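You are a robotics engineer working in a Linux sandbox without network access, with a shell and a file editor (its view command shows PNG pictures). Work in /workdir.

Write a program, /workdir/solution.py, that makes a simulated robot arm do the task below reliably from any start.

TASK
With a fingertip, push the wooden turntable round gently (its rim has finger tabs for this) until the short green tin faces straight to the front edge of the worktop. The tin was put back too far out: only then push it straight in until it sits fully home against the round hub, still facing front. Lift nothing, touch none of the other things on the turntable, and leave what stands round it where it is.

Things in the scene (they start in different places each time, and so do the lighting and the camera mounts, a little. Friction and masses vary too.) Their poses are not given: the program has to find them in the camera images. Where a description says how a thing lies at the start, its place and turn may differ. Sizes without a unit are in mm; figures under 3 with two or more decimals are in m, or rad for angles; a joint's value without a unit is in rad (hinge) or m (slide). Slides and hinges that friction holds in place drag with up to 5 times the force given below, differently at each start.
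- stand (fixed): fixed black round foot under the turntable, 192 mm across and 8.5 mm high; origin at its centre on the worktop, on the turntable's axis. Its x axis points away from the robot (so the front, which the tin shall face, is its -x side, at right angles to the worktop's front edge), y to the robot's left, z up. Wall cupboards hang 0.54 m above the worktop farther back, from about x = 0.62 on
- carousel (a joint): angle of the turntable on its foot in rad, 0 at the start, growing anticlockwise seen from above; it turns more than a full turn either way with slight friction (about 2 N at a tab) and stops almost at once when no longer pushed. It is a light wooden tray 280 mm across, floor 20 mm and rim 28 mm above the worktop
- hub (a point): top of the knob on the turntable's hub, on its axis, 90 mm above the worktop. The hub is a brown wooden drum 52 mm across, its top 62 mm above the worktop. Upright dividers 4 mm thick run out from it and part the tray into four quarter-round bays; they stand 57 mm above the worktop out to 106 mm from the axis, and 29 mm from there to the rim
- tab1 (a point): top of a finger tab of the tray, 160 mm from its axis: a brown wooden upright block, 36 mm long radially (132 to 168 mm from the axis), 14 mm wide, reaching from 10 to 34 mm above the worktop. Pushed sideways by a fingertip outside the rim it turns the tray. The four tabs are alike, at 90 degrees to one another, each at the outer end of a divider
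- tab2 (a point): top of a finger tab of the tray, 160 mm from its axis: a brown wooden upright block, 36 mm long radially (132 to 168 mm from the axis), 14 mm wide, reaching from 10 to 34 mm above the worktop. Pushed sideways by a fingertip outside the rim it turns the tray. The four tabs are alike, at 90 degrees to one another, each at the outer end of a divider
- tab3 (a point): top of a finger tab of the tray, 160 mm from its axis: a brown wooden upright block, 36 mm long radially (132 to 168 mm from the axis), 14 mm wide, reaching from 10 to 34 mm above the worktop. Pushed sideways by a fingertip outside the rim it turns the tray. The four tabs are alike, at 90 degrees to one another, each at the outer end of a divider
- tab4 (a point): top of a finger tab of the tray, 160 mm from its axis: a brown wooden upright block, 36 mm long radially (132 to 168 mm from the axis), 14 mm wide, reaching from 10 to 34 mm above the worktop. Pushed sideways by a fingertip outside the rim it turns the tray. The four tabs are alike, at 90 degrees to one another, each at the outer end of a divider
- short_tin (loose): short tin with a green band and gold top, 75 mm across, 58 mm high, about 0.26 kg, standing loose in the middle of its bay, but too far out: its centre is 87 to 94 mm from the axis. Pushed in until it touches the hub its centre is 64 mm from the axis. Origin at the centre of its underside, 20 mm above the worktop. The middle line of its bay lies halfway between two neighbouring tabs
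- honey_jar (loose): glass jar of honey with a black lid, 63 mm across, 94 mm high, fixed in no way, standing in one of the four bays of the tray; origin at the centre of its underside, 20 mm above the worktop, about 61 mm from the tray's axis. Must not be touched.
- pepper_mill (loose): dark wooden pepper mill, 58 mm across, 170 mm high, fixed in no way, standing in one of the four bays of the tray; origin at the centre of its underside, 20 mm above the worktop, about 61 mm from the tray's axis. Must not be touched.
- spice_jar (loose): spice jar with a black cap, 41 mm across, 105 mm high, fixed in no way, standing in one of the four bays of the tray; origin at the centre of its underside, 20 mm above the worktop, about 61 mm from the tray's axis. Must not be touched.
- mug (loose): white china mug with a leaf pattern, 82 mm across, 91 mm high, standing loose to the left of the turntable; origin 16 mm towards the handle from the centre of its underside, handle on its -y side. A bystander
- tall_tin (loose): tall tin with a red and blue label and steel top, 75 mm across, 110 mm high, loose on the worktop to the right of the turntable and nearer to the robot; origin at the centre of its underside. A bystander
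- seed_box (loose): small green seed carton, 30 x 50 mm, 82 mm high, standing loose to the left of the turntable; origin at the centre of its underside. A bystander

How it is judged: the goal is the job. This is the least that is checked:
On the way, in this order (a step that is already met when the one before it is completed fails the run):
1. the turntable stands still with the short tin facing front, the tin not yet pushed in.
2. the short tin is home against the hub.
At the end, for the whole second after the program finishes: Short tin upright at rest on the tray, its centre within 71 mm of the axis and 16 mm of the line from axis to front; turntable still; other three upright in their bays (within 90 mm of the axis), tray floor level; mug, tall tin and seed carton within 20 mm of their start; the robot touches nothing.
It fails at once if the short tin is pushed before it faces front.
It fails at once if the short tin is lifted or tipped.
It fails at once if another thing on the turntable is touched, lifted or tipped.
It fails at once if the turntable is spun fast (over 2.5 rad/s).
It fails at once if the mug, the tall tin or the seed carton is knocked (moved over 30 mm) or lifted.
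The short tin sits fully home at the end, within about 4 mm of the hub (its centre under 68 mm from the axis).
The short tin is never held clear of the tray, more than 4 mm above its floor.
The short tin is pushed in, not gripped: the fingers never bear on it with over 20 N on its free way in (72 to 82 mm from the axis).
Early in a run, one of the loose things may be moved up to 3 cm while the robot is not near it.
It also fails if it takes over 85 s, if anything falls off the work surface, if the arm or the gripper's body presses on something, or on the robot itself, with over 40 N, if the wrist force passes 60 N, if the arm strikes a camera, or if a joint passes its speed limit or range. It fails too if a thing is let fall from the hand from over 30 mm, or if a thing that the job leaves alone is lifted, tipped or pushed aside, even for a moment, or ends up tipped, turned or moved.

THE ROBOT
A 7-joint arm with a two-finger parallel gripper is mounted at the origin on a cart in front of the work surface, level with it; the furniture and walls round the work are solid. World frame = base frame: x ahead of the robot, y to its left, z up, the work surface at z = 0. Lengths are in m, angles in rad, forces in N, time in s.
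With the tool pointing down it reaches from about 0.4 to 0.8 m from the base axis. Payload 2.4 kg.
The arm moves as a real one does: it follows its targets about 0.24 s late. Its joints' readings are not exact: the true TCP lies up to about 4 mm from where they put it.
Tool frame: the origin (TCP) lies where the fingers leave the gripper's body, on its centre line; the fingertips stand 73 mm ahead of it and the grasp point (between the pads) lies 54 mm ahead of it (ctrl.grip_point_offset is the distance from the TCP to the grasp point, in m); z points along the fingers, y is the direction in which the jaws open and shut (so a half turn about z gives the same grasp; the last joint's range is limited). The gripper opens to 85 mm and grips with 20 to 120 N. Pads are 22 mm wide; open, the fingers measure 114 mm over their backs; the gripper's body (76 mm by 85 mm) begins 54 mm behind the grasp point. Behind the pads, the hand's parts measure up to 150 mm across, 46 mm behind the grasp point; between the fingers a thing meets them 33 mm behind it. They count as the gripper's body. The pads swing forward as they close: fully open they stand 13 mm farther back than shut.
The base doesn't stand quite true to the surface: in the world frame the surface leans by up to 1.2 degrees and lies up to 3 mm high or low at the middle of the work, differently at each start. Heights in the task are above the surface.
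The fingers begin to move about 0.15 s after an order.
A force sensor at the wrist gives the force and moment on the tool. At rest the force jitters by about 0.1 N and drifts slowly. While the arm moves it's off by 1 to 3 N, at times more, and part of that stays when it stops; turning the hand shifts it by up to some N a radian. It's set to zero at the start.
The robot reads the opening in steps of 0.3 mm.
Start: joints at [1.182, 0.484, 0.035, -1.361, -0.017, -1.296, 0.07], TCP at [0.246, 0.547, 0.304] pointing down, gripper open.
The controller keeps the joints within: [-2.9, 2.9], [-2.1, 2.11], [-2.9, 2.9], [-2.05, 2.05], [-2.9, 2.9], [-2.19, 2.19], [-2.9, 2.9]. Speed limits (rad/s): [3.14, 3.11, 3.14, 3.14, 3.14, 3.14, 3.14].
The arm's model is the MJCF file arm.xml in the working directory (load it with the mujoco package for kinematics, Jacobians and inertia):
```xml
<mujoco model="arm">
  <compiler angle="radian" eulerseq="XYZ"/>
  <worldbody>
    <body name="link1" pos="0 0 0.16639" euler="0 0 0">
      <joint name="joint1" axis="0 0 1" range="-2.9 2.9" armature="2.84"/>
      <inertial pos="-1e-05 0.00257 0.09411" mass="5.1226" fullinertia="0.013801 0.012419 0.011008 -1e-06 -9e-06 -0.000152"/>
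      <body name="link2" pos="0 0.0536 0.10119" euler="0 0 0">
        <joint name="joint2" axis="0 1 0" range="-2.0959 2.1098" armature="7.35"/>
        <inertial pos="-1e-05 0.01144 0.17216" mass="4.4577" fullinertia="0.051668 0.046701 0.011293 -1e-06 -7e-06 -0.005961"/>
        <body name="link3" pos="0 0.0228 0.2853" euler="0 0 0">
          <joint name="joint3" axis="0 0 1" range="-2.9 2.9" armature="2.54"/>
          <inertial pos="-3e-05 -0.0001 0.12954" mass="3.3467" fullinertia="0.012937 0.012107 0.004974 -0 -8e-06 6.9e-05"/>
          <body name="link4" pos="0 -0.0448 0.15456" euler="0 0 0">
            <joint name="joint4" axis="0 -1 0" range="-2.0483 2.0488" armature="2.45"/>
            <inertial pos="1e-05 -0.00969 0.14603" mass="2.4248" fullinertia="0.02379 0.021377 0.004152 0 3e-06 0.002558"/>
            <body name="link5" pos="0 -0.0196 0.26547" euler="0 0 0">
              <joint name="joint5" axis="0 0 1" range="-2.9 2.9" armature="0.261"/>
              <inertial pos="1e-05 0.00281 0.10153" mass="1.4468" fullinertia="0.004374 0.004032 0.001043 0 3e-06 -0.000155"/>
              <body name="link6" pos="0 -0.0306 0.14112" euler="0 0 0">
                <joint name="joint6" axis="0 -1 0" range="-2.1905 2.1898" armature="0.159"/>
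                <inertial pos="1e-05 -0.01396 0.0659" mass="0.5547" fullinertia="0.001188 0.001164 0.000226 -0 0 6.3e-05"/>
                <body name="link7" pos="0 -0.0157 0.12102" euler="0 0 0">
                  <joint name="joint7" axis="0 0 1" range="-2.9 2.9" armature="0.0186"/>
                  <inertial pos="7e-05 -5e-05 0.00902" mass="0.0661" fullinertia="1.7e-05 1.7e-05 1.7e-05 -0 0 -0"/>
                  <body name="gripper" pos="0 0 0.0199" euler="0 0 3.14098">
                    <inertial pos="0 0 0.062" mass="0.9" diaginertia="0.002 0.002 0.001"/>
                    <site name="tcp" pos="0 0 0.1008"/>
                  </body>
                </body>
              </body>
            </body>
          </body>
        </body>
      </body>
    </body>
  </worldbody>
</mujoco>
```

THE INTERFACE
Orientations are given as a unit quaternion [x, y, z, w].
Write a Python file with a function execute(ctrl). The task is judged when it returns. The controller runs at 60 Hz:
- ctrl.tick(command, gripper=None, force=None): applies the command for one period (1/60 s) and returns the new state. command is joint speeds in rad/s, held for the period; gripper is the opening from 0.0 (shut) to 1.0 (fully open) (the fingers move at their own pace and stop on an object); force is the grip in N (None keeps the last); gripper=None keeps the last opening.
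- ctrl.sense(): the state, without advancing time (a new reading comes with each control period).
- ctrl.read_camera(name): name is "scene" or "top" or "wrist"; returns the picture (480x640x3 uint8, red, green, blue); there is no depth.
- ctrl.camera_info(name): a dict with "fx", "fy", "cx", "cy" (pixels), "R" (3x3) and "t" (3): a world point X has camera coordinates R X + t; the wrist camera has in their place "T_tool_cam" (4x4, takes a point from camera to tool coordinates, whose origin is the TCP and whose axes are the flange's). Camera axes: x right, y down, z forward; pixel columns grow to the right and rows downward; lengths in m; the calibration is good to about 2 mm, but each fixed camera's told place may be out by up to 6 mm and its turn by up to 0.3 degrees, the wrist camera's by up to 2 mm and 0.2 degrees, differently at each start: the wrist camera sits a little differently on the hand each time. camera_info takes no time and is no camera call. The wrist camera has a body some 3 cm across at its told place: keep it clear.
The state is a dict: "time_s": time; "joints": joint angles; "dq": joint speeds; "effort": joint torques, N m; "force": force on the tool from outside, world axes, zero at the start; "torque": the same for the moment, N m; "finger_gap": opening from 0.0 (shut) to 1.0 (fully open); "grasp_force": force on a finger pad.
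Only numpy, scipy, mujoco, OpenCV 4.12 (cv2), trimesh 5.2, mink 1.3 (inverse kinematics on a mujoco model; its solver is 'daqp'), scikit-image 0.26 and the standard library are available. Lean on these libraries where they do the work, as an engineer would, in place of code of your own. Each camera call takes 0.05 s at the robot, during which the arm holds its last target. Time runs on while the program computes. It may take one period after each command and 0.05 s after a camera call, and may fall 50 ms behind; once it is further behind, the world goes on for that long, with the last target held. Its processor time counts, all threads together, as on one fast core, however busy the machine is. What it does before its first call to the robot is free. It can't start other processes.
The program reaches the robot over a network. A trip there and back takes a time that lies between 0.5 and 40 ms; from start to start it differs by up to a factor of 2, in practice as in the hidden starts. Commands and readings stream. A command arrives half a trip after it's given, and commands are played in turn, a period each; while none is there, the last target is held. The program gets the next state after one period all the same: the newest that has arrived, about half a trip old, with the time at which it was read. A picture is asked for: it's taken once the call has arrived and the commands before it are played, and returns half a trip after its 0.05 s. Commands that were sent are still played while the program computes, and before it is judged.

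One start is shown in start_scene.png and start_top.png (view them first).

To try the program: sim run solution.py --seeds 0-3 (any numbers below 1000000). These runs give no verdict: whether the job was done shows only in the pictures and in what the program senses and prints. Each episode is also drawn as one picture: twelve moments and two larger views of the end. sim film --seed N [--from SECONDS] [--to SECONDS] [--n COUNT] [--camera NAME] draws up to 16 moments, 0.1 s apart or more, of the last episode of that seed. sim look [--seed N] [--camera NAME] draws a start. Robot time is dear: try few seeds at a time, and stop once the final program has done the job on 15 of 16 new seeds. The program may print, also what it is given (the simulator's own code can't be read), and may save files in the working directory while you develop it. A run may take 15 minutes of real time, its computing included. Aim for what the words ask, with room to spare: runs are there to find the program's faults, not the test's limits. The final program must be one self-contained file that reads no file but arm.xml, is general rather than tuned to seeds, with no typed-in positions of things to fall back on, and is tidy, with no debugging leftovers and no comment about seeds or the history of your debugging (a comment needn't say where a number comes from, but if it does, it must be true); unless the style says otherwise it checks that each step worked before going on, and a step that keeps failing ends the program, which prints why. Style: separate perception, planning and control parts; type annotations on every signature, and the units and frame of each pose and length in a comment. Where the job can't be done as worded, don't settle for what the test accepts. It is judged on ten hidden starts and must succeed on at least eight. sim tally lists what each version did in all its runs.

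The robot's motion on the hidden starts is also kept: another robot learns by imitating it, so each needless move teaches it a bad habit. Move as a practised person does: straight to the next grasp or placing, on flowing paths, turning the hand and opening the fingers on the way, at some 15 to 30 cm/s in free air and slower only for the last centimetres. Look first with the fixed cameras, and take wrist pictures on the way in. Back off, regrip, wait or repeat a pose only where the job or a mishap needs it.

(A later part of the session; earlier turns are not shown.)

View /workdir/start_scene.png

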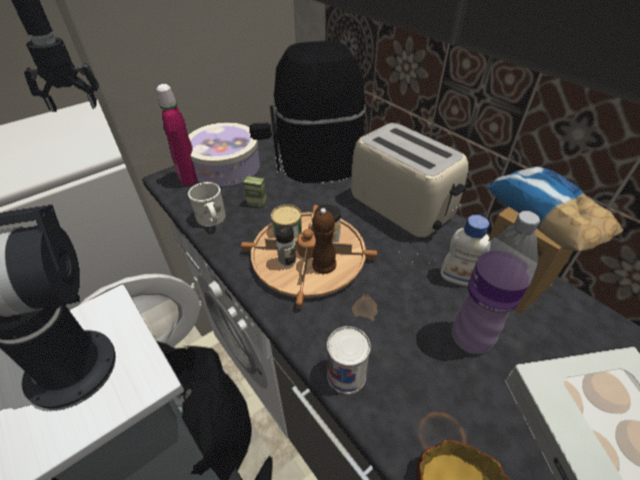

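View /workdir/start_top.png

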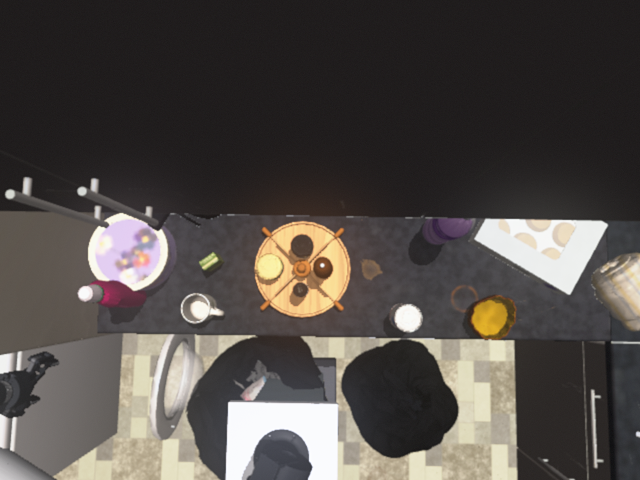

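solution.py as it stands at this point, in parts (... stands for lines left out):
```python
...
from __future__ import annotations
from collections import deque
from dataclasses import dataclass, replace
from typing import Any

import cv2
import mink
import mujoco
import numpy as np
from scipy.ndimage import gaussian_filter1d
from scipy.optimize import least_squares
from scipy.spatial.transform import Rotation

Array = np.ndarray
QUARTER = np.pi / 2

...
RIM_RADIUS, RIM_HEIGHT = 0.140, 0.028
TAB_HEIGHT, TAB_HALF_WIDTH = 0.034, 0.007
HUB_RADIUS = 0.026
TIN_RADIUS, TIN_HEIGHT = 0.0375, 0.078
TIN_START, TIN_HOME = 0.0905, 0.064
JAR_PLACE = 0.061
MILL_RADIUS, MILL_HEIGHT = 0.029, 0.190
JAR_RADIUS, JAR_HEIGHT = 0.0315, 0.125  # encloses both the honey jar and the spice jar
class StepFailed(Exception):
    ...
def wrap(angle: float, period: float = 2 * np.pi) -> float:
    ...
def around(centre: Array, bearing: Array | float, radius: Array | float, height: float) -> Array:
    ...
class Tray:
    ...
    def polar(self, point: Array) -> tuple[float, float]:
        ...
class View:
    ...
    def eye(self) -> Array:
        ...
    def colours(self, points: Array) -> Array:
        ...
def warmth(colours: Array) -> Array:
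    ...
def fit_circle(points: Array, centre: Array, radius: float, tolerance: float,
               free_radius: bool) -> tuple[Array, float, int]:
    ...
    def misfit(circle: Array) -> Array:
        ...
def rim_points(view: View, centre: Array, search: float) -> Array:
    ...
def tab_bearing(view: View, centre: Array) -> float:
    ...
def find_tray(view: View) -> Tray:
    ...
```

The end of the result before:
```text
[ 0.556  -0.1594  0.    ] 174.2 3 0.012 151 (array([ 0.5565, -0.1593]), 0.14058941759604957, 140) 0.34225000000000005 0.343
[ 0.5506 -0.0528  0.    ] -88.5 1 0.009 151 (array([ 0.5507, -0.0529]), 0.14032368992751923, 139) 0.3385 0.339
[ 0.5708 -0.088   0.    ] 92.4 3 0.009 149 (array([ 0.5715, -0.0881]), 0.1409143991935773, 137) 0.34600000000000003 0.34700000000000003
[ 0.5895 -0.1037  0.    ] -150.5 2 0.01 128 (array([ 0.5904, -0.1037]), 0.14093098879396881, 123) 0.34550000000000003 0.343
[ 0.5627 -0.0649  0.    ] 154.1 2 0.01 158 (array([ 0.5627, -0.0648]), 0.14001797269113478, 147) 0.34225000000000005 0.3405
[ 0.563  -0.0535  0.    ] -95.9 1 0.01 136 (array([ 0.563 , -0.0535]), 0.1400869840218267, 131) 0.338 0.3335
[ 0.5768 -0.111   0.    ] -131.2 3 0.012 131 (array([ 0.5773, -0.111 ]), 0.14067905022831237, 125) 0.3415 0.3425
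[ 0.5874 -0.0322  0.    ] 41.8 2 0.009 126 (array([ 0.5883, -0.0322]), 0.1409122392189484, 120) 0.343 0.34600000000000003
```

```bash
cd /workdir; cp solution.py dev/part1.py; cat > dev/part2.py <<'E'


def refine_axis(view: View, tray: Tray) -> Tray:
    """Place the turntable's axis and the worktop's height as the wrist camera sees them."""
    points = rim_points(view, tray.centre, 0.025)
    if len(points) < 30:
        raise StepFailed("the wrist camera does not show the rim")
    middle, radius, inliers = fit_circle(points, tray.centre, RIM_RADIUS, 0.001, free_radius=True)
    # The rim's size is known, so its apparent size tells how far from the camera it really is.
    seen = np.append(middle, tray.centre[2] + RIM_HEIGHT)
    centre = view.eye + (seen - view.eye) * RIM_RADIUS / radius - [0, 0, RIM_HEIGHT]
    print('refine', centre - tray.centre, inliers, len(points))
    if inliers < 30 or np.linalg.norm(centre - tray.centre) > 0.03:
        raise StepFailed("the wrist camera and the top camera disagree about the turntable")
    return replace(tray, centre=centre)


# -------------------------------------------------------------------------------------- planning
# A hand pose is [x, y, z, yaw, roll, swivel]: the shut fingertips' place (world, m); the heading of
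# the tool's x axis about world z (rad); the tilt from straight down about that axis (rad); and the
# angle of joint 3 (rad), which swings the elbow. A path is an array of poses, one per period.

PERIOD = 1 / 60
TIP_OFFSET = 0.073  # fingertips ahead of the TCP, m
FINGER_HALF_WIDTH, FINGER_HALF_THICKNESS = 0.011, 0.011  # both fingers shut: tool x and y, m
CAMERA_RADIUS, CAMERA_ROOM = 0.021, 0.030  # the wrist camera's body and the gap it is given, m
TAB_PATH_RADIUS = 0.160  # the fingertips' circle, from the axis, m
TAB_PUSH_HEIGHT, TIN_PUSH_HEIGHT = 0.018, 0.046  # fingertips above the worktop, m
LOOK_HEIGHT, HOVER_HEIGHT = 0.075, 0.125  # fingertips above the worktop, m
ENTRY_GAP = 0.014  # from the fingertips to the tab as they come down, m
WORK_SECTOR = np.radians(105)  # the hand keeps within this bearing, away from the cupboards
FREE_SPEED, TURN_SPEED, TOUCH_SPEED = 0.28, 0.13, 0.04  # m/s
YAW_SPEED = 1.5  # rad/s


@dataclass(frozen=True)
class Stroke:
    """One push on one tab. The wrist camera points to the hub and the hand turns with the tray."""

    start: float  # bearing of the fingertips when they meet the tab, rad
    turn: float  # how far the tray is turned, anticlockwise, rad
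    skew: float  # the hand's yaw away from radial, rad
    roll: float  # the hand's roll, rad

    @property
    def entry(self) -> float:
        """Bearing (rad) at which the fingertips come down behind the tab."""
        return self.start - np.sign(self.turn) * ENTRY_GAP / TAB_PATH_RADIUS

    def pose(self, tray: Tray, bearing: float, height: float) -> Array:
        """Hand pose on the fingertips' circle at a bearing (rad) and a height (m)."""
        tip = around(tray.centre, bearing, TAB_PATH_RADIUS, height)
        return hand_pose(tip, bearing + self.skew, self.roll)


def hand_pose(tip: Array, yaw: float, roll: float) -> Array:
    """Hand pose for a fingertip place (world, m). Near the base the elbow swings out to reach."""
    swivel = np.interp(np.hypot(tip[0], tip[1]), [0.39, 0.75], [-0.85, 0.0])
    return np.array([*tip, yaw, roll, swivel])


def tool_frame(pose: Array) -> tuple[Array, Array]:
    """Rotation (3x3) and place (m) of the TCP in the world for a hand pose."""
    rotation = Rotation.from_euler("ZX", [pose[3], np.pi + pose[4]]).as_matrix()
    return rotation, pose[:3] - TIP_OFFSET * rotation[:, 2]


def camera_room(tray: Tray, pose: Array, camera: Array) -> float:
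    """Gap (m) from the wrist camera (at `camera`, tool frame, m) to the three things to be spared."""
    rotation, tcp = tool_frame(pose)
    eye = tcp + rotation @ camera
    gaps = []
    for bay in (1, 2, 3):
        radius, height = (MILL_RADIUS, MILL_HEIGHT) if bay == tray.mill_bay else (JAR_RADIUS, JAR_HEIGHT)
        offset = eye - around(tray.centre, tray.bay + bay * QUARTER, JAR_PLACE, height)
        gaps.append(np.hypot(max(np.hypot(*offset[:2]) - radius, 0), max(offset[2], 0)))
    return min(gaps) - CAMERA_RADIUS


def least_lean(tray: Tray, tip: Array, yaw: float, skew_per_roll: float, camera: Array) -> float:
    """The smallest roll (rad) that gives the wrist camera its room with the fingertips at `tip`."""
    rolls = sorted(np.radians(np.arange(-12, 13, 2)), key=abs)
    return max(rolls, key=lambda roll: min(
        CAMERA_ROOM, camera_room(tray, hand_pose(tip, yaw + skew_per_roll * roll, roll), camera)))


def plan_stroke(tray: Tray, tin_bearing: float, camera: Array) -> Stroke:
    """The next stroke that brings the tin (bearing in rad) to the front the short way round."""
    turn = -tin_bearing
    sense = np.sign(turn)
    tab = tin_bearing + wrap(tray.bay - tin_bearing) + sense * QUARTER / 2  # the tab ahead of the tin
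    behind = (TAB_HALF_WIDTH + FINGER_HALF_THICKNESS) / TAB_PATH_RADIUS
    if abs(tab - sense * (behind + ENTRY_GAP / TAB_PATH_RADIUS)) > WORK_SECTOR:
        tab, turn = tab + sense * QUARTER, turn - sense * QUARTER  # leave a quarter turn for later
    near = tab - sense * behind
    roll = least_lean(tray, around(tray.centre, near, TAB_PATH_RADIUS, TAB_PUSH_HEIGHT), near, -1.0, camera)
    # Skewed, the fingers meet the tab with a corner; leaning towards it, they meet its top edge.
    corner = FINGER_HALF_WIDTH * abs(np.sin(roll))
    overhang = (TAB_HEIGHT - TAB_PUSH_HEIGHT) * max(sense * np.tan(roll), 0)
    return Stroke(near - sense * (corner + overhang) / TAB_PATH_RADIUS, turn, -roll, roll)


def rounded(corners: list[Array]) -> Array:
    """Closely spaced poses along the smooth curve that the corner poses steer."""
    knots = np.r_[0, 0, np.linspace(0, 1, len(corners) - 1), 1, 1]
    return BSpline(knots, np.array(corners), 2)(np.linspace(0, 1, 200))


def distance_along(poses: Array) -> Array:
    """Distance (m) the fingertips have covered at each pose."""
    return np.r_[0, np.cumsum(np.linalg.norm(np.diff(poses[:, :3], axis=0), axis=1))]


def timed(poses: Array, first: float, cruise: float, last: float, ramp: float) -> Array:
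    """Path through poses whose speed (m/s) goes from `first` to `cruise` to `last`, each change
    taking `ramp` (m)."""
    covered = distance_along(poses)
    speed = np.minimum(np.interp(covered, [0, ramp], [first, cruise]),
                       np.interp(covered[-1] - covered, [0, ramp], [last, cruise]))
    steps = np.maximum(np.diff(covered) / speed[1:], np.abs(np.diff(poses[:, 3])) / YAW_SPEED)
    times = np.r_[0, np.cumsum(steps)]
    ticks = np.linspace(0, times[-1], int(times[-1] / PERIOD) + 2)[1:]
    return np.stack([np.interp(ticks, times, column) for column in poses.T], axis=1)


def path_above_tab(now: Array, tray: Tray, stroke: Stroke) -> Array:
    """From pose `now` round the outside of the tray to just above the stroke's entry."""
    bearing, distance = tray.polar(now)
    if distance > 2 * TAB_PATH_RADIUS:
        # From afar, pass along the worktop's front, clear of what stands on it.
        corners = [now, np.r_[now[0] + 0.04, (now[1] + tray.centre[1]) / 2, now[2:]]]
        passing = np.radians([40, 75])
        passing = passing[passing < stroke.entry - 0.25]
    else:
        corners = [now, np.r_[now[:2], tray.centre[2] + HOVER_HEIGHT, now[3:]]]
        passing = np.linspace(bearing, stroke.entry, 2 + int(abs(stroke.entry - bearing) / 0.5))[1:-1]
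    corners += [stroke.pose(tray, via, HOVER_HEIGHT) for via in (*passing, stroke.entry)]
    corners.append(stroke.pose(tray, stroke.entry, LOOK_HEIGHT))
    poses = rounded(corners)
    covered = distance_along(poses)
    share = np.clip(covered / (covered[-1] - 0.04), 0, 1)
    poses[:, 3:5] = now[3:5] + share[:, None] * (poses[-1, 3:5] - now[3:5])
    return timed(poses, 0.15, FREE_SPEED, 0.12, 0.12)


def path_of_stroke(now: Array, tray: Tray, stroke: Stroke) -> Array:
    """From pose `now`, above the entry, down behind the tab and round with it."""
    down = rounded([now] + [stroke.pose(tray, stroke.entry, height) for height in (0.055, 0.035, TAB_PUSH_HEIGHT)]
                   + [stroke.pose(tray, (stroke.entry + stroke.start) / 2, TAB_PUSH_HEIGHT)])
    touch = np.array([stroke.pose(tray, bearing, TAB_PUSH_HEIGHT)
                      for bearing in np.linspace((stroke.entry + stroke.start) / 2, stroke.start, 3)])
    arc = np.array([stroke.pose(tray, stroke.start + turned, TAB_PUSH_HEIGHT)
                    for turned in np.linspace(0, stroke.turn, 60)])
    return np.vstack([timed(down, 0.12, 0.12, TOUCH_SPEED, 0.03),
                      timed(touch, TOUCH_SPEED, TOUCH_SPEED, TOUCH_SPEED, 0.01),
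                      timed(arc, TOUCH_SPEED, TURN_SPEED, TOUCH_SPEED, 0.03)])


def path_before_tin(now: Array, tray: Tray, roll: float) -> Array:
    """From pose `now`, at a tab, back along the rim and up to a place in front of the tin."""
    bearing, _ = tray.polar(now)
    poses = rounded([now] + [
        hand_pose(around(tray.centre, share * bearing, TAB_PATH_RADIUS + extra, height), share * bearing, roll)
        for share, extra, height in ((0.7, 0.004, TIN_PUSH_HEIGHT), (0.3, 0.006, TIN_PUSH_HEIGHT), (0, 0, TIN_PUSH_HEIGHT))])
    return timed(poses, 0.08, 0.18, 0.06, 0.03)


# --------------------------------------------------------------------------------------- control

class Arm:
    """Plays paths on the robot, smoothing them so that one flows into the next."""

    SMOOTHING = np.hanning(24)[1:-1] / np.hanning(24).sum()
    FORCE_LIMIT = 25.0  # N

    def __init__(self, ctrl: Any) -> None:
        self.ctrl = ctrl
        self.model = mujoco.MjModel.from_xml_path("arm.xml")
        self.target = mink.Configuration(self.model)  # the joint targets given so far
        self.probe = mink.Configuration(self.model)
        self.tool_task = mink.FrameTask("tcp", "site", position_cost=1.0, orientation_cost=0.3)
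        self.elbow_task = mink.PostureTask(self.model, cost=[0, 0, 0.02, 0, 0, 0, 0])
        self.limits = [mink.ConfigurationLimit(self.model, min_distance_from_limits=0.02),
                       mink.VelocityLimit(self.model, {f"joint{i}": 2.2 for i in range(1, 8)})]
        self.camera = np.array(ctrl.camera_info("wrist")["T_tool_cam"])  # camera to tool, m
        self.states = deque([ctrl.sense()], maxlen=30)
        self.target.update(np.array(self.states[-1]["joints"]))
        self.recent = deque([self.measured_pose()] * len(self.SMOOTHING), maxlen=len(self.SMOOTHING))

    @property
    def pose(self) -> Array:
        """The hand pose at which the last path ended."""
        return self.recent[-1]

    def tool_at(self, joints: Array) -> Array:
        """Tool-to-world transform (4x4, m) for joint angles (rad)."""
        self.probe.update(np.array(joints))
        return self.probe.get_transform_frame_to_world("tcp", "site").as_matrix()

    def measured_pose(self) -> Array:
        """The hand pose that the joints report."""
        joints = self.states[-1]["joints"]
        tool = self.tool_at(joints)
        yaw, _, roll = Rotation.from_matrix(tool[:3, :3]).as_euler("ZYX")
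        return np.array([*(tool[:3, 3] + TIP_OFFSET * tool[:3, 2]), yaw, wrap(roll - np.pi), joints[2]])

    def force(self, readings: int = 3) -> Array:
        """Mean of the latest readings of the force on the tool, world, N."""
        return np.mean([state["force"] for state in list(self.states)[-readings:]], axis=0)

    def step(self, pose: Array) -> None:
        """Spend one period heading for a hand pose, with the fingers shut."""
        self.recent.append(pose)
        smooth = self.SMOOTHING @ np.array(self.recent)
        rotation, tcp = tool_frame(smooth)
        self.tool_task.set_target(mink.SE3.from_rotation_and_translation(mink.SO3.from_matrix(rotation), tcp))
        self.elbow_task.set_target(np.full(7, smooth[5]))
        speeds = mink.solve_ik(self.target, [self.tool_task, self.elbow_task], PERIOD, "daqp",
                               damping=1e-6, limits=self.limits)
        self.target.integrate_inplace(speeds, PERIOD)
        self.states.append(self.ctrl.tick(speeds, gripper=0.0, force=20.0))
        if np.linalg.norm(self.force()) > self.FORCE_LIMIT:
            raise StepFailed("the hand ran into something")

    def follow(self, path: Array) -> None:
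        """Play a path; the arm is still under way when this returns."""
        for pose in path:
            self.step(pose)

    def arrive(self, within: float) -> None:
        """Hold the last pose until the fingertips are `within` (m) of it."""
        for _ in range(75):
            self.step(self.pose)
            if np.linalg.norm(self.measured_pose()[:3] - self.pose[:3]) < within:
                return
        print('not arrived', self.measured_pose() - self.pose)

    def look(self, name: str) -> View:
        """Take a picture; the wrist camera is placed by the joints at the moment it was taken."""
        image, info = self.ctrl.read_camera(name), self.ctrl.camera_info(name)
        self.states.append(self.ctrl.sense())
        intrinsics = np.array([[info["fx"], 0, info["cx"]], [0, info["fy"], info["cy"]], [0, 0, 1]])
        if name != "wrist":
            return View(image, intrinsics, np.array(info["R"]), np.array(info["t"]))
        times = [state["time_s"] for state in self.states]
        joints = [np.interp(times[-1] - 0.04, times, angles)
                  for angles in np.transpose([state["joints"] for state in self.states])]
        to_camera = np.linalg.inv(self.tool_at(joints) @ self.camera)
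        return View(image, intrinsics, to_camera[:3, :3], to_camera[:3, 3])
E
sed -i 's/^from scipy.ndimage/from scipy.interpolate import BSpline\nfrom scipy.ndimage/' dev/part1.py
cat dev/part1.py dev/part2.py > solution.py
cat > dev/offline.py <<'E'
"""Kinematic dry run with a lagging fake arm against a rough model of the surroundings."""
import sys,time,itertools;sys.path.insert(0,'.')
from solution import *
import solution as S
np.set_printoptions(precision=3,suppress=True,linewidth=170)
TC=np.array([[-0.0009,-0.959,-0.2833,0.0719],[1,-0.0007,-0.0006,-0.0188],[0.0004,-0.2833,0.959,-0.0691],[0,0,0,1]])
class Fake:
    def __init__(s): s.q=np.array([1.182,0.484,0.035,-1.361,-0.017,-1.296,0.07]);s.a=s.q.copy();s.b=s.q.copy();s.t=0;s.log=[];s.v=[]
    def camera_info(s,n): return {'T_tool_cam':TC}
    def sense(s): return dict(time_s=s.t,joints=s.b.copy(),force=np.zeros(3))
    def tick(s,v,gripper=None,force=None):
        s.q=s.q+v/60;s.a+=(s.q-s.a)/8;s.b+=(s.a-s.b)/8;s.t+=1/60;s.log.append(s.b.copy());s.v.append(v);return s.sense()
def box(hx,hy,z0,z1): return np.array(list(itertools.product(np.linspace(-hx,hx,3),np.linspace(-hy,hy,7),np.linspace(z0,z1,3))))
def cyl(r,z0,z1): return np.array([[r*np.cos(a),r*np.sin(a),z] for a in np.arange(16)*np.pi/8 for z in np.linspace(z0,z1,8)])
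HAND=np.vstack([box(.011,.0145,.035,.073),box(.02,.066,-.03,.025),box(.02,.035,.025,.035),cyl(.043,-.23,0),cyl(.018,-.084,-.054)+[.072,-.019,0]])
def dcyl(P,c,r,h): return np.hypot(np.maximum(np.hypot(*(P[:,:2]-c[:2]).T)-r,0),np.maximum(P[:,2]-h,0)).min()
def dbox(P,lo,hi): return np.linalg.norm(np.maximum(np.maximum(np.array(lo)-P,P-hi),0),axis=1).min()
def run(cx,cy,bay,mill):
    f=Fake();arm=Arm(f);tray=Tray(np.array([cx,cy,0]),np.radians(bay),mill);angles=[];cam=TC[:3,3];info=[]
    while abs(tray.bay)>.05:
        st=plan_stroke(tray,tray.bay,cam);info.append(np.degrees([st.entry,st.turn,st.roll]).round().tolist())
        arm.follow(path_above_tab(arm.pose,tray,st));angles+=[(tray.bay,None)]*(len(f.log)-len(angles))
        arm.follow(path_of_stroke(arm.pose,tray,st));arm.arrive(.001);angles+=[(tray.bay,st)]*(len(f.log)-len(angles))
        tray=replace(tray,bay=wrap(tray.bay+st.turn))
    roll=least_lean(tray,around(tray.centre,0,.1125,TIN_PUSH_HEIGHT),0,0,cam)
    arm.follow(path_before_tin(arm.pose,tray,roll));arm.arrive(.002)
    arm.follow(timed(np.array([arm.pose,hand_pose(around(tray.centre,0,.1125,TIN_PUSH_HEIGHT),0,roll)]),.04,.04,.04,.01));arm.arrive(.001)
    angles+=[(tray.bay,None)]*(len(f.log)-len(angles));D={};C=tray.centre
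    for q,(b,st) in list(zip(f.log,angles))[::3]:
        T=arm.tool_at(q);P=HAND@T[:3,:3].T+T[:3,3];tip=T[:3,3]+.073*T[:3,2]
        if st: b=b+np.sign(st.turn)*max(0,np.sign(st.turn)*(tray.polar(tip)[0]-st.start))
        X=arm.probe.data.xpos;A=np.linspace(X[4],X[6],12)
        d=dict(mill=dcyl(P,around(C,b+mill*QUARTER,.061,0),.029,.19),jar=min(dcyl(P,around(C,b+k*QUARTER,.061,0),.0315,.125) for k in(1,2,3)),
          tin=dcyl(P,around(C,b,.094,0),.0375,.078) if abs(b)>.01 and (st or tip[2]>.05) else 1,
          pink=dcyl(P,np.array([.45,.44]),.035,.31),purple=dcyl(P,np.array([.66,-.445]),.047,.33),white=dcyl(P,np.array([.785,-.32]),.045,.17),
          toaster=dbox(P,[.785,-.19,0],[1,.08,.2]),fryer=dcyl(P,np.array([.82,.27]),.125,.33),cup=dbox(A,[.61,-1,.54],[1,1,1])-.055,
          mug=dcyl(P,C+[-.11,.28,0],.085,.091),seed=dcyl(P,C+[.02,.28,0],.06,.082),tall=dcyl(P,C+[-.14,-.3,0],.065,.11))
        for k in d:D[k]=min(D.get(k,1),d[k])
    L=np.array(f.log);V=np.array(f.v)
    return D,L,V,info,np.degrees(roll)
if __name__=='__main__':
  W={};qm=np.zeros(7);vm=np.zeros(7);ts=[]
  for (cx,cy),bay,mill in itertools.product([(.545,-.02),(.6,-.02),(.545,-.175),(.6,-.175)],[-179,-140,-136,-100,-60,-35,35,60,90,115,136,140,179],[1,2,3]):
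    D,L,V,info,roll=run(cx,cy,bay,mill)
    for k in D:
        if D[k]<W.get(k,[9])[0]:W[k]=(round(D[k],3),cx,cy,bay,mill,info)
    qm=np.maximum(qm,abs(L).max(0));vm=np.maximum(vm,abs(V).max(0));ts.append(len(L)/60)
    if (cx,cy)==(.6,-.02):print(bay,mill,info,roll,round(len(L)/60,1),round(D['mill'],3),round(D['jar'],3))
  for k in W:print(k,W[k])
  print(qm,vm,min(ts),max(ts))
E
time python dev/offline.py
```

```text
-179 1 [[-57.0, 89.0, 12.0], [-56.0, 90.0, 0.0]] 0.0 15.0 0.018 0.022
-179 2 [[-56.0, 89.0, 4.0], [-56.0, 90.0, 0.0]] 0.0 15.0 0.018 0.021
-179 3 [[-57.0, 89.0, 8.0], [-56.0, 90.0, 0.0]] 12.000000000000002 15.0 0.034 0.024
-140 1 [[-18.0, 50.0, 12.0], [-56.0, 90.0, 0.0]] 0.0 14.2 0.018 0.022
-140 2 [[-17.0, 50.0, 4.0], [-56.0, 90.0, 0.0]] 0.0 14.2 0.018 0.021
-140 3 [[-18.0, 50.0, 8.0], [-56.0, 90.0, 0.0]] 12.000000000000002 14.2 0.034 0.025
-136 1 [[-102.0, 136.0, 0.0]] 0.0 10.7 0.035 0.038
-136 2 [[-102.0, 136.0, 0.0]] 0.0 10.7 0.058 0.038
-136 3 [[-102.0, 136.0, 0.0]] 12.000000000000002 10.7 0.034 0.038
-100 1 [[-66.0, 100.0, 0.0]] 0.0 9.7 0.035 0.038
-100 2 [[-66.0, 100.0, 0.0]] 0.0 9.7 0.058 0.038
-100 3 [[-66.0, 100.0, 0.0]] 12.000000000000002 9.7 0.034 0.038
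-60 1 [[-26.0, 60.0, 0.0]] 0.0 8.9 0.035 0.038
-60 2 [[-26.0, 60.0, 0.0]] 0.0 8.9 0.058 0.038
-60 3 [[-26.0, 60.0, 0.0]] 12.000000000000002 8.9 0.034 0.038
-35 1 [[-1.0, 35.0, 0.0]] 0.0 8.5 0.036 0.039
-35 2 [[-1.0, 35.0, 0.0]] 0.0 8.5 0.058 0.039
-35 3 [[-1.0, 35.0, 0.0]] 12.000000000000002 8.5 0.034 0.039
35 1 [[2.0, -35.0, 6.0]] 0.0 8.5 0.043 0.03
35 2 [[2.0, -35.0, 6.0]] 0.0 8.5 0.058 0.03
35 3 [[2.0, -35.0, 10.0]] 12.000000000000002 8.5 0.034 0.04
60 1 [[27.0, -60.0, 6.0]] 0.0 9.3 0.043 0.03
60 2 [[27.0, -60.0, 6.0]] 0.0 9.3 0.058 0.03
60 3 [[27.0, -60.0, 10.0]] 12.000000000000002 9.3 0.034 0.04
90 1 [[57.0, -90.0, 6.0]] 0.0 10.2 0.043 0.03
90 2 [[57.0, -90.0, 6.0]] 0.0 10.2 0.058 0.03
90 3 [[57.0, -90.0, 10.0]] 12.000000000000002 10.3 0.021 0.04
115 1 [[82.0, -115.0, 6.0]] 0.0 11.0 0.043 0.03
115 2 [[82.0, -115.0, 6.0]] 0.0 11.0 0.058 0.03
115 3 [[82.0, -115.0, 10.0]] 12.000000000000002 11.0 0.0 0.033
136 1 [[103.0, -136.0, 6.0]] 0.0 11.7 0.043 0.03
136 2 [[103.0, -136.0, 6.0]] 0.0 11.7 0.031 0.03
136 3 [[103.0, -136.0, 10.0]] 12.000000000000002 11.7 0.0 0.031
140 1 [[17.0, -50.0, 2.0], [57.0, -90.0, 6.0]] 0.0 14.5 0.043 0.023
140 2 [[17.0, -50.0, 6.0], [57.0, -90.0, 6.0]] 0.0 14.5 0.016 0.02
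140 3 [[18.0, -50.0, -12.0], [57.0, -90.0, 10.0]] 12.000000000000002 14.5 0.016 0.019
179 1 [[56.0, -89.0, 2.0], [57.0, -90.0, 6.0]] 0.0 15.8 0.043 0.023
179 2 [[56.0, -89.0, 6.0], [57.0, -90.0, 6.0]] 0.0 15.8 0.016 0.02
179 3 [[57.0, -89.0, -12.0], [57.0, -90.0, 10.0]] 12.000000000000002 15.7 0.016 0.019
mill (np.float64(0.0), 0.545, -0.02, 115, 3, [[82.0, -115.0, 10.0]])
jar (np.float64(0.017), 0.545, -0.02, 179, 3, [[57.0, -89.0, -12.0], [57.0, -90.0, 10.0]])
tin (np.float64(0.019), 0.6, -0.175, 179, 3, [[57.0, -89.0, -12.0], [57.0, -90.0, 10.0]])
pink (np.float64(0.056), 0.6, -0.02, -136, 1, [[-102.0, 136.0, 0.0]])
purple (np.float64(0.011), 0.6, -0.175, 136, 3, [[103.0, -136.0, 10.0]])
white (np.float64(0.022), 0.6, -0.175, 136, 3, [[103.0, -136.0, 10.0]])
toaster (np.float64(0.065), 0.6, -0.02, 136, 3, [[103.0, -136.0, 10.0]])
fryer (np.float64(0.049), 0.6, -0.02, -136, 3, [[-102.0, 136.0, 0.0]])
cup (np.float64(0.03), 0.6, -0.02, 136, 3, [[103.0, -136.0, 10.0]])
mug (np.float64(0.014), 0.545, -0.02, -136, 1, [[-102.0, 136.0, 0.0]])
seed (np.float64(0.02), 0.545, -0.02, -136, 1, [[-102.0, 136.0, 0.0]])
tall (np.float64(0.056), 0.545, -0.02, -179, 1, [[-57.0, 89.0, 12.0], [-56.0, 90.0, 0.0]])
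[1.423 1.077 1.161 2.028 1.09  1.45  2.273] [2.142 1.077 2.014 0.978 1.296 0.856 2.2  ] 8.45 16.283333333333335

real	0m23.140s
user	0m23.668s
sys	0m0.068s
```

```bash
cd /workdir; python - <<'E'
s=open('dev/part2.py').read()
a=s.index('def path_above_tab');b=s.index('def path_of_stroke')
s=s[:a]+'''def path_above_tab(now: Array, tray: Tray, stroke: Stroke) -> Array:
    """From pose `now` round the outside of the tray to just above the stroke's entry."""
    bearing, distance = tray.polar(now)
    if distance > 2 * TAB_PATH_RADIUS:
        # From afar: along the worktop's front, high past the mill, lower towards the cupboards.
        corners = [now[:3], np.array([now[0] + 0.07, (now[1] + tray.centre[1]) / 2, now[2]])]
        passing = [via for via in np.radians([35, 70]) if via < stroke.entry - 0.25]
        heights = np.interp(np.abs([*passing, stroke.entry]), np.radians([30, 85]), [0.18, HOVER_HEIGHT])
    else:
        # From the last stroke: straight up until the wrist camera is above the mill, then back.
        corners = [now[:3]] + [around(tray.centre, bearing, distance, z) for z in (LOOK_HEIGHT, HOVER_HEIGHT)]
        passing = np.linspace(bearing, stroke.entry, 2 + int(abs(stroke.entry - bearing) / 0.5))[1:-1]
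        heights = np.full(len(passing) + 1, HOVER_HEIGHT)
    corners += [around(tray.centre, via, TAB_PATH_RADIUS + 0.012, z) for via, z in zip(passing, heights)]
    corners += [around(tray.centre, stroke.entry, TAB_PATH_RADIUS, z) for z in (heights[-1], LOOK_HEIGHT)]
    tips = rounded(corners)
    covered = distance_along(tips)
    share = np.clip(covered / (covered[-1] - 0.04), 0, 1)
    last = stroke.pose(tray, stroke.entry, LOOK_HEIGHT)
    poses = np.array([hand_pose(tip, *(now[3:5] + part * (last - now)[3:5])) for tip, part in zip(tips, share)])
    poses[:, 5] += (now[5] - poses[0, 5]) * (1 - share)
    return timed(poses, 0.15, FREE_SPEED, 0.12, 0.12)


'''+s[b:]
open('dev/part2.py','w').write(s)
E
cat dev/part1.py dev/part2.py > solution.py; python dev/offline.py | tail -16
```

```text
179 1 [[56.0, -89.0, 2.0], [57.0, -90.0, 6.0]] 0.0 15.9 0.043 0.023
179 2 [[56.0, -89.0, 6.0], [57.0, -90.0, 6.0]] 0.0 15.9 0.015 0.02
179 3 [[57.0, -89.0, -12.0], [57.0, -90.0, 10.0]] 12.000000000000002 15.9 0.026 0.019
mill (np.float64(0.015), 0.6, -0.175, 179, 2, [[56.0, -89.0, 6.0], [57.0, -90.0, 6.0]])
jar (np.float64(0.017), 0.545, -0.02, 179, 3, [[57.0, -89.0, -12.0], [57.0, -90.0, 10.0]])
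tin (np.float64(0.019), 0.6, -0.175, 179, 3, [[57.0, -89.0, -12.0], [57.0, -90.0, 10.0]])
pink (np.float64(0.047), 0.6, -0.02, -136, 1, [[-102.0, 136.0, 0.0]])
purple (np.float64(0.011), 0.6, -0.175, 136, 3, [[103.0, -136.0, 10.0]])
white (np.float64(0.022), 0.6, -0.175, 136, 3, [[103.0, -136.0, 10.0]])
toaster (np.float64(0.065), 0.6, -0.02, 136, 3, [[103.0, -136.0, 10.0]])
fryer (np.float64(0.048), 0.6, -0.02, -136, 1, [[-102.0, 136.0, 0.0]])
cup (np.float64(0.022), 0.6, -0.02, 136, 3, [[103.0, -136.0, 10.0]])
mug (np.float64(0.014), 0.545, -0.02, -136, 1, [[-102.0, 136.0, 0.0]])
seed (np.float64(0.02), 0.545, -0.02, -136, 1, [[-102.0, 136.0, 0.0]])
tall (np.float64(0.056), 0.545, -0.02, -179, 1, [[-57.0, 89.0, 12.0], [-56.0, 90.0, 0.0]])
[1.38  1.077 0.999 2.028 1.09  1.455 2.273] [1.911 0.758 1.155 0.905 1.214 0.856 2.2  ] 8.533333333333333 16.466666666666665
```

```bash
cd /workdir; python - <<'E'
s=open('dev/part2.py').read()
s=s.replace('''    covered = distance_along(tips)
    share = np.clip(covered / (covered[-1] - 0.04), 0, 1)
''','''    covered = distance_along(tips * [1, 1, 0])
    share = covered / covered[-1]
''').replace('[0.39, 0.75], [-0.85, 0.0]','[0.38, 0.75], [-0.95, 0.0]').replace('YAW_SPEED = 1.5','YAW_SPEED = 1.3')
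open('dev/part2.py','w').write(s)
E
cat dev/part1.py dev/part2.py > solution.py; python dev/offline.py | tail -13
cat > dev/rec.py <<'E'


# ---- development recorder
_execute = execute
class _Rec:
    def __init__(s, c): s.c=c; s.ticks=[]; s.pics=[]
    def tick(s, v, gripper=None, force=None):
        st=s.c.tick(v,gripper=gripper,force=force); s.ticks.append((np.array(v),st)); return st
    def sense(s): return s.c.sense()
    def camera_info(s,n): return s.c.camera_info(n)
    def read_camera(s,n):
        a=s.c.sense(); im=s.c.read_camera(n); s.pics.append(dict(name=n,img=im,info=s.c.camera_info(n),before=a,after=s.c.sense(),tick=len(s.ticks))); return im
def execute(ctrl):
    import pickle,time
    np.set_printoptions(precision=4,suppress=True)
    r=_Rec(ctrl)
    try: _execute(r)
    finally:
        f=f'/workdir/data/r{time.time_ns()}.pkl'; pickle.dump(dict(ticks=r.ticks,pics=r.pics),open(f,'wb')); print(f)
E
cat > dev/exp1.py <<'E'


def execute(ctrl):
    arm=Arm(ctrl); cam=arm.camera[:3,3]
    tray=find_tray(arm.look('top')); print(tray)
    st=plan_stroke(tray,tray.bay,cam); print(st)
    p=path_above_tab(arm.pose,tray,st)
    def pic():
        try: return refine_axis(arm.look('wrist'),tray)
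        except StepFailed as e: print(e)
    arm.follow(p[:-25]); pic(); arm.follow(p[-25:]); pic()
    arm.arrive(.0005); pic(); arm.follow([arm.pose]*20); tray=pic()
    arm.follow(path_of_stroke(arm.pose,tray,st)); arm.arrive(.0007)
    arm.look('wrist'); arm.look('top'); arm.look('scene')
    tray=replace(tray,bay=wrap(tray.bay+st.turn))
    roll=least_lean(tray,around(tray.centre,0,.1125,TIN_PUSH_HEIGHT),0,0,cam)
    arm.follow(path_before_tin(arm.pose,tray,roll)); arm.look('wrist'); arm.arrive(.001); arm.look('wrist'); arm.look('top')
    f0=arm.force(10); start=arm.pose
    arm.follow(timed(np.array([arm.pose,hand_pose(around(tray.centre,0,.122,TIN_PUSH_HEIGHT),0,roll)]),.04,.04,.02,.01))
    for p in timed(np.array([arm.pose,hand_pose(around(tray.centre,0,.100,TIN_PUSH_HEIGHT),0,roll)]),.01,.01,.01,.01):
        arm.step(p)
        if f0[0]-arm.force()[0]>7: break
    print('stop',tray.polar(arm.measured_pose()),arm.force()-f0)
    arm.follow(timed(np.array([arm.measured_pose(),hand_pose(around(tray.centre,0,.135,TIN_PUSH_HEIGHT+.01),0,roll),hand_pose(around(tray.centre,0,.14,.11),0,roll)]),.1,.1,.1,.01))
    arm.arrive(.001); arm.look('wrist'); arm.look('top')
E
cat solution.py dev/exp1.py dev/rec.py > dev/run1.py; sim run dev/run1.py --seeds 1-2
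```

```text
mill (np.float64(0.015), 0.6, -0.175, 136, 3, [[103.0, -136.0, 10.0]])
jar (np.float64(0.018), 0.545, -0.02, 179, 3, [[57.0, -89.0, -12.0], [57.0, -90.0, 10.0]])
tin (np.float64(0.019), 0.6, -0.175, 179, 3, [[57.0, -89.0, -12.0], [57.0, -90.0, 10.0]])
pink (np.float64(0.048), 0.6, -0.02, -136, 3, [[-102.0, 136.0, 0.0]])
purple (np.float64(0.011), 0.6, -0.175, 136, 3, [[103.0, -136.0, 10.0]])
white (np.float64(0.022), 0.6, -0.175, 136, 3, [[103.0, -136.0, 10.0]])
toaster (np.float64(0.065), 0.6, -0.02, 136, 3, [[103.0, -136.0, 10.0]])
fryer (np.float64(0.048), 0.6, -0.02, -136, 1, [[-102.0, 136.0, 0.0]])
cup (np.float64(0.022), 0.6, -0.02, 136, 3, [[103.0, -136.0, 10.0]])
mug (np.float64(0.014), 0.545, -0.02, -136, 1, [[-102.0, 136.0, 0.0]])
seed (np.float64(0.02), 0.545, -0.02, -136, 1, [[-102.0, 136.0, 0.0]])
tall (np.float64(0.057), 0.6, -0.175, -140, 1, [[-18.0, 50.0, 12.0], [-56.0, 90.0, 0.0]])
[1.436 1.078 1.007 2.028 1.14  1.454 2.289] [1.836 1.223 1.091 1.077 1.098 1.014 2.2  ] 8.533333333333333 16.683333333333334
seed 1: ran (16.97 s)
  peaks (forces smoothed over 0.04 s; joint_speed as a share of its limit): {'wrist_N': 14.5, 'joint_speed': 0.38}
  printed:
    Tray(centre=array([ 0.5506, -0.0528,  0.    ]), bay=np.float64(-1.5441416408089008), mill_bay=1)
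    Stroke(start=np.float64(-0.8712434774114526), turn=np.float64(1.5441416408089008), skew=np.float64(-0.0), roll=np.float64(0.0))
    the wrist camera does not show the rim
    refine [ 0.0045 -0.007  -0.0047] 53 55
    not arrived [ 0.0007  0.0003  0.0007  0.0003  0.0018 -0.0001]
    refine [ 0.0041 -0.005  -0.0024] 42 54
    refine [ 0.0041 -0.0049 -0.0025] 42 54
    not arrived [-0.0021  0.0026 -0.0013 -0.0015  0.0069  0.0002]
    stop (-0.0009292638476249343, 0.11222725342816384) [-7.3779  0.7287  5.333 ]
    /workdir/data/r1799223584185269242.pkl
seed 2: ran (18.27 s)
  peaks (forces smoothed over 0.04 s; joint_speed as a share of its limit): {'wrist_N': 13.67, 'joint_speed': 0.45}
  printed:
    Tray(centre=array([ 0.5708, -0.088 ,  0.    ]), bay=np.float64(1.6130775116176732), mill_bay=3)
    Stroke(start=np.float64(0.9521176604348265), turn=np.float64(-1.6130775116176732), skew=np.float64(-0.17453292519943295), roll=np.float64(0.17453292519943295))
    refine [-0.004  -0.0049 -0.0053] 52 53
    refine [-0.0042 -0.0015 -0.0057] 47 56
    not arrived [ 0.0006 -0.0002  0.0008  0.0003 -0.0017 -0.0001]
    refine [-0.005  -0.0005 -0.004 ] 44 52
    refine [-0.005  -0.0005 -0.004 ] 44 52
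    not arrived [ 0.0007  0.0001  0.0006  0.0002  0.0014 -0.0002]
    stop (0.0014951625241105778, 0.11201373498865669) [-7.3223  0.9266  3.6842]
    /workdir/data/r1799223585252123085.pkl
seed 1 drawn, picture: /workdir/pics/film_10_1.png
seed 2 drawn, picture: /workdir/pics/film_10_2.png
2 run
```

View /workdir/pics/film_10_2.png

```bash
cd /workdir; cat > dev/pics.py <<'E'
import pickle,sys,cv2,numpy as np
ims=[]
for f in sys.argv[1:]:
    d=pickle.load(open(f,'rb'))
    for p in d['pics'][1:]:
        im=p['img']
        if p['name']=='top': im=cv2.resize(im[180:330,220:420],(640,480),interpolation=cv2.INTER_CUBIC)
        im=im.copy();cv2.putText(im,f"{p['name']} {p['before']['time_s']:.3f} {p['after']['time_s']:.3f}",(5,25),0,.8,(0,255,0),2);ims.append(im)
while len(ims)%4: ims.append(ims[0]*0)
cv2.imwrite('pics/W.png',cv2.resize(np.vstack([np.hstack(ims[i:i+4]) for i in range(0,len(ims),4)]),None,fx=.75,fy=.75,interpolation=cv2.INTER_AREA)[...,::-1])
E
python dev/pics.py data/r*.pkl
```

View /workdir/pics/W.png

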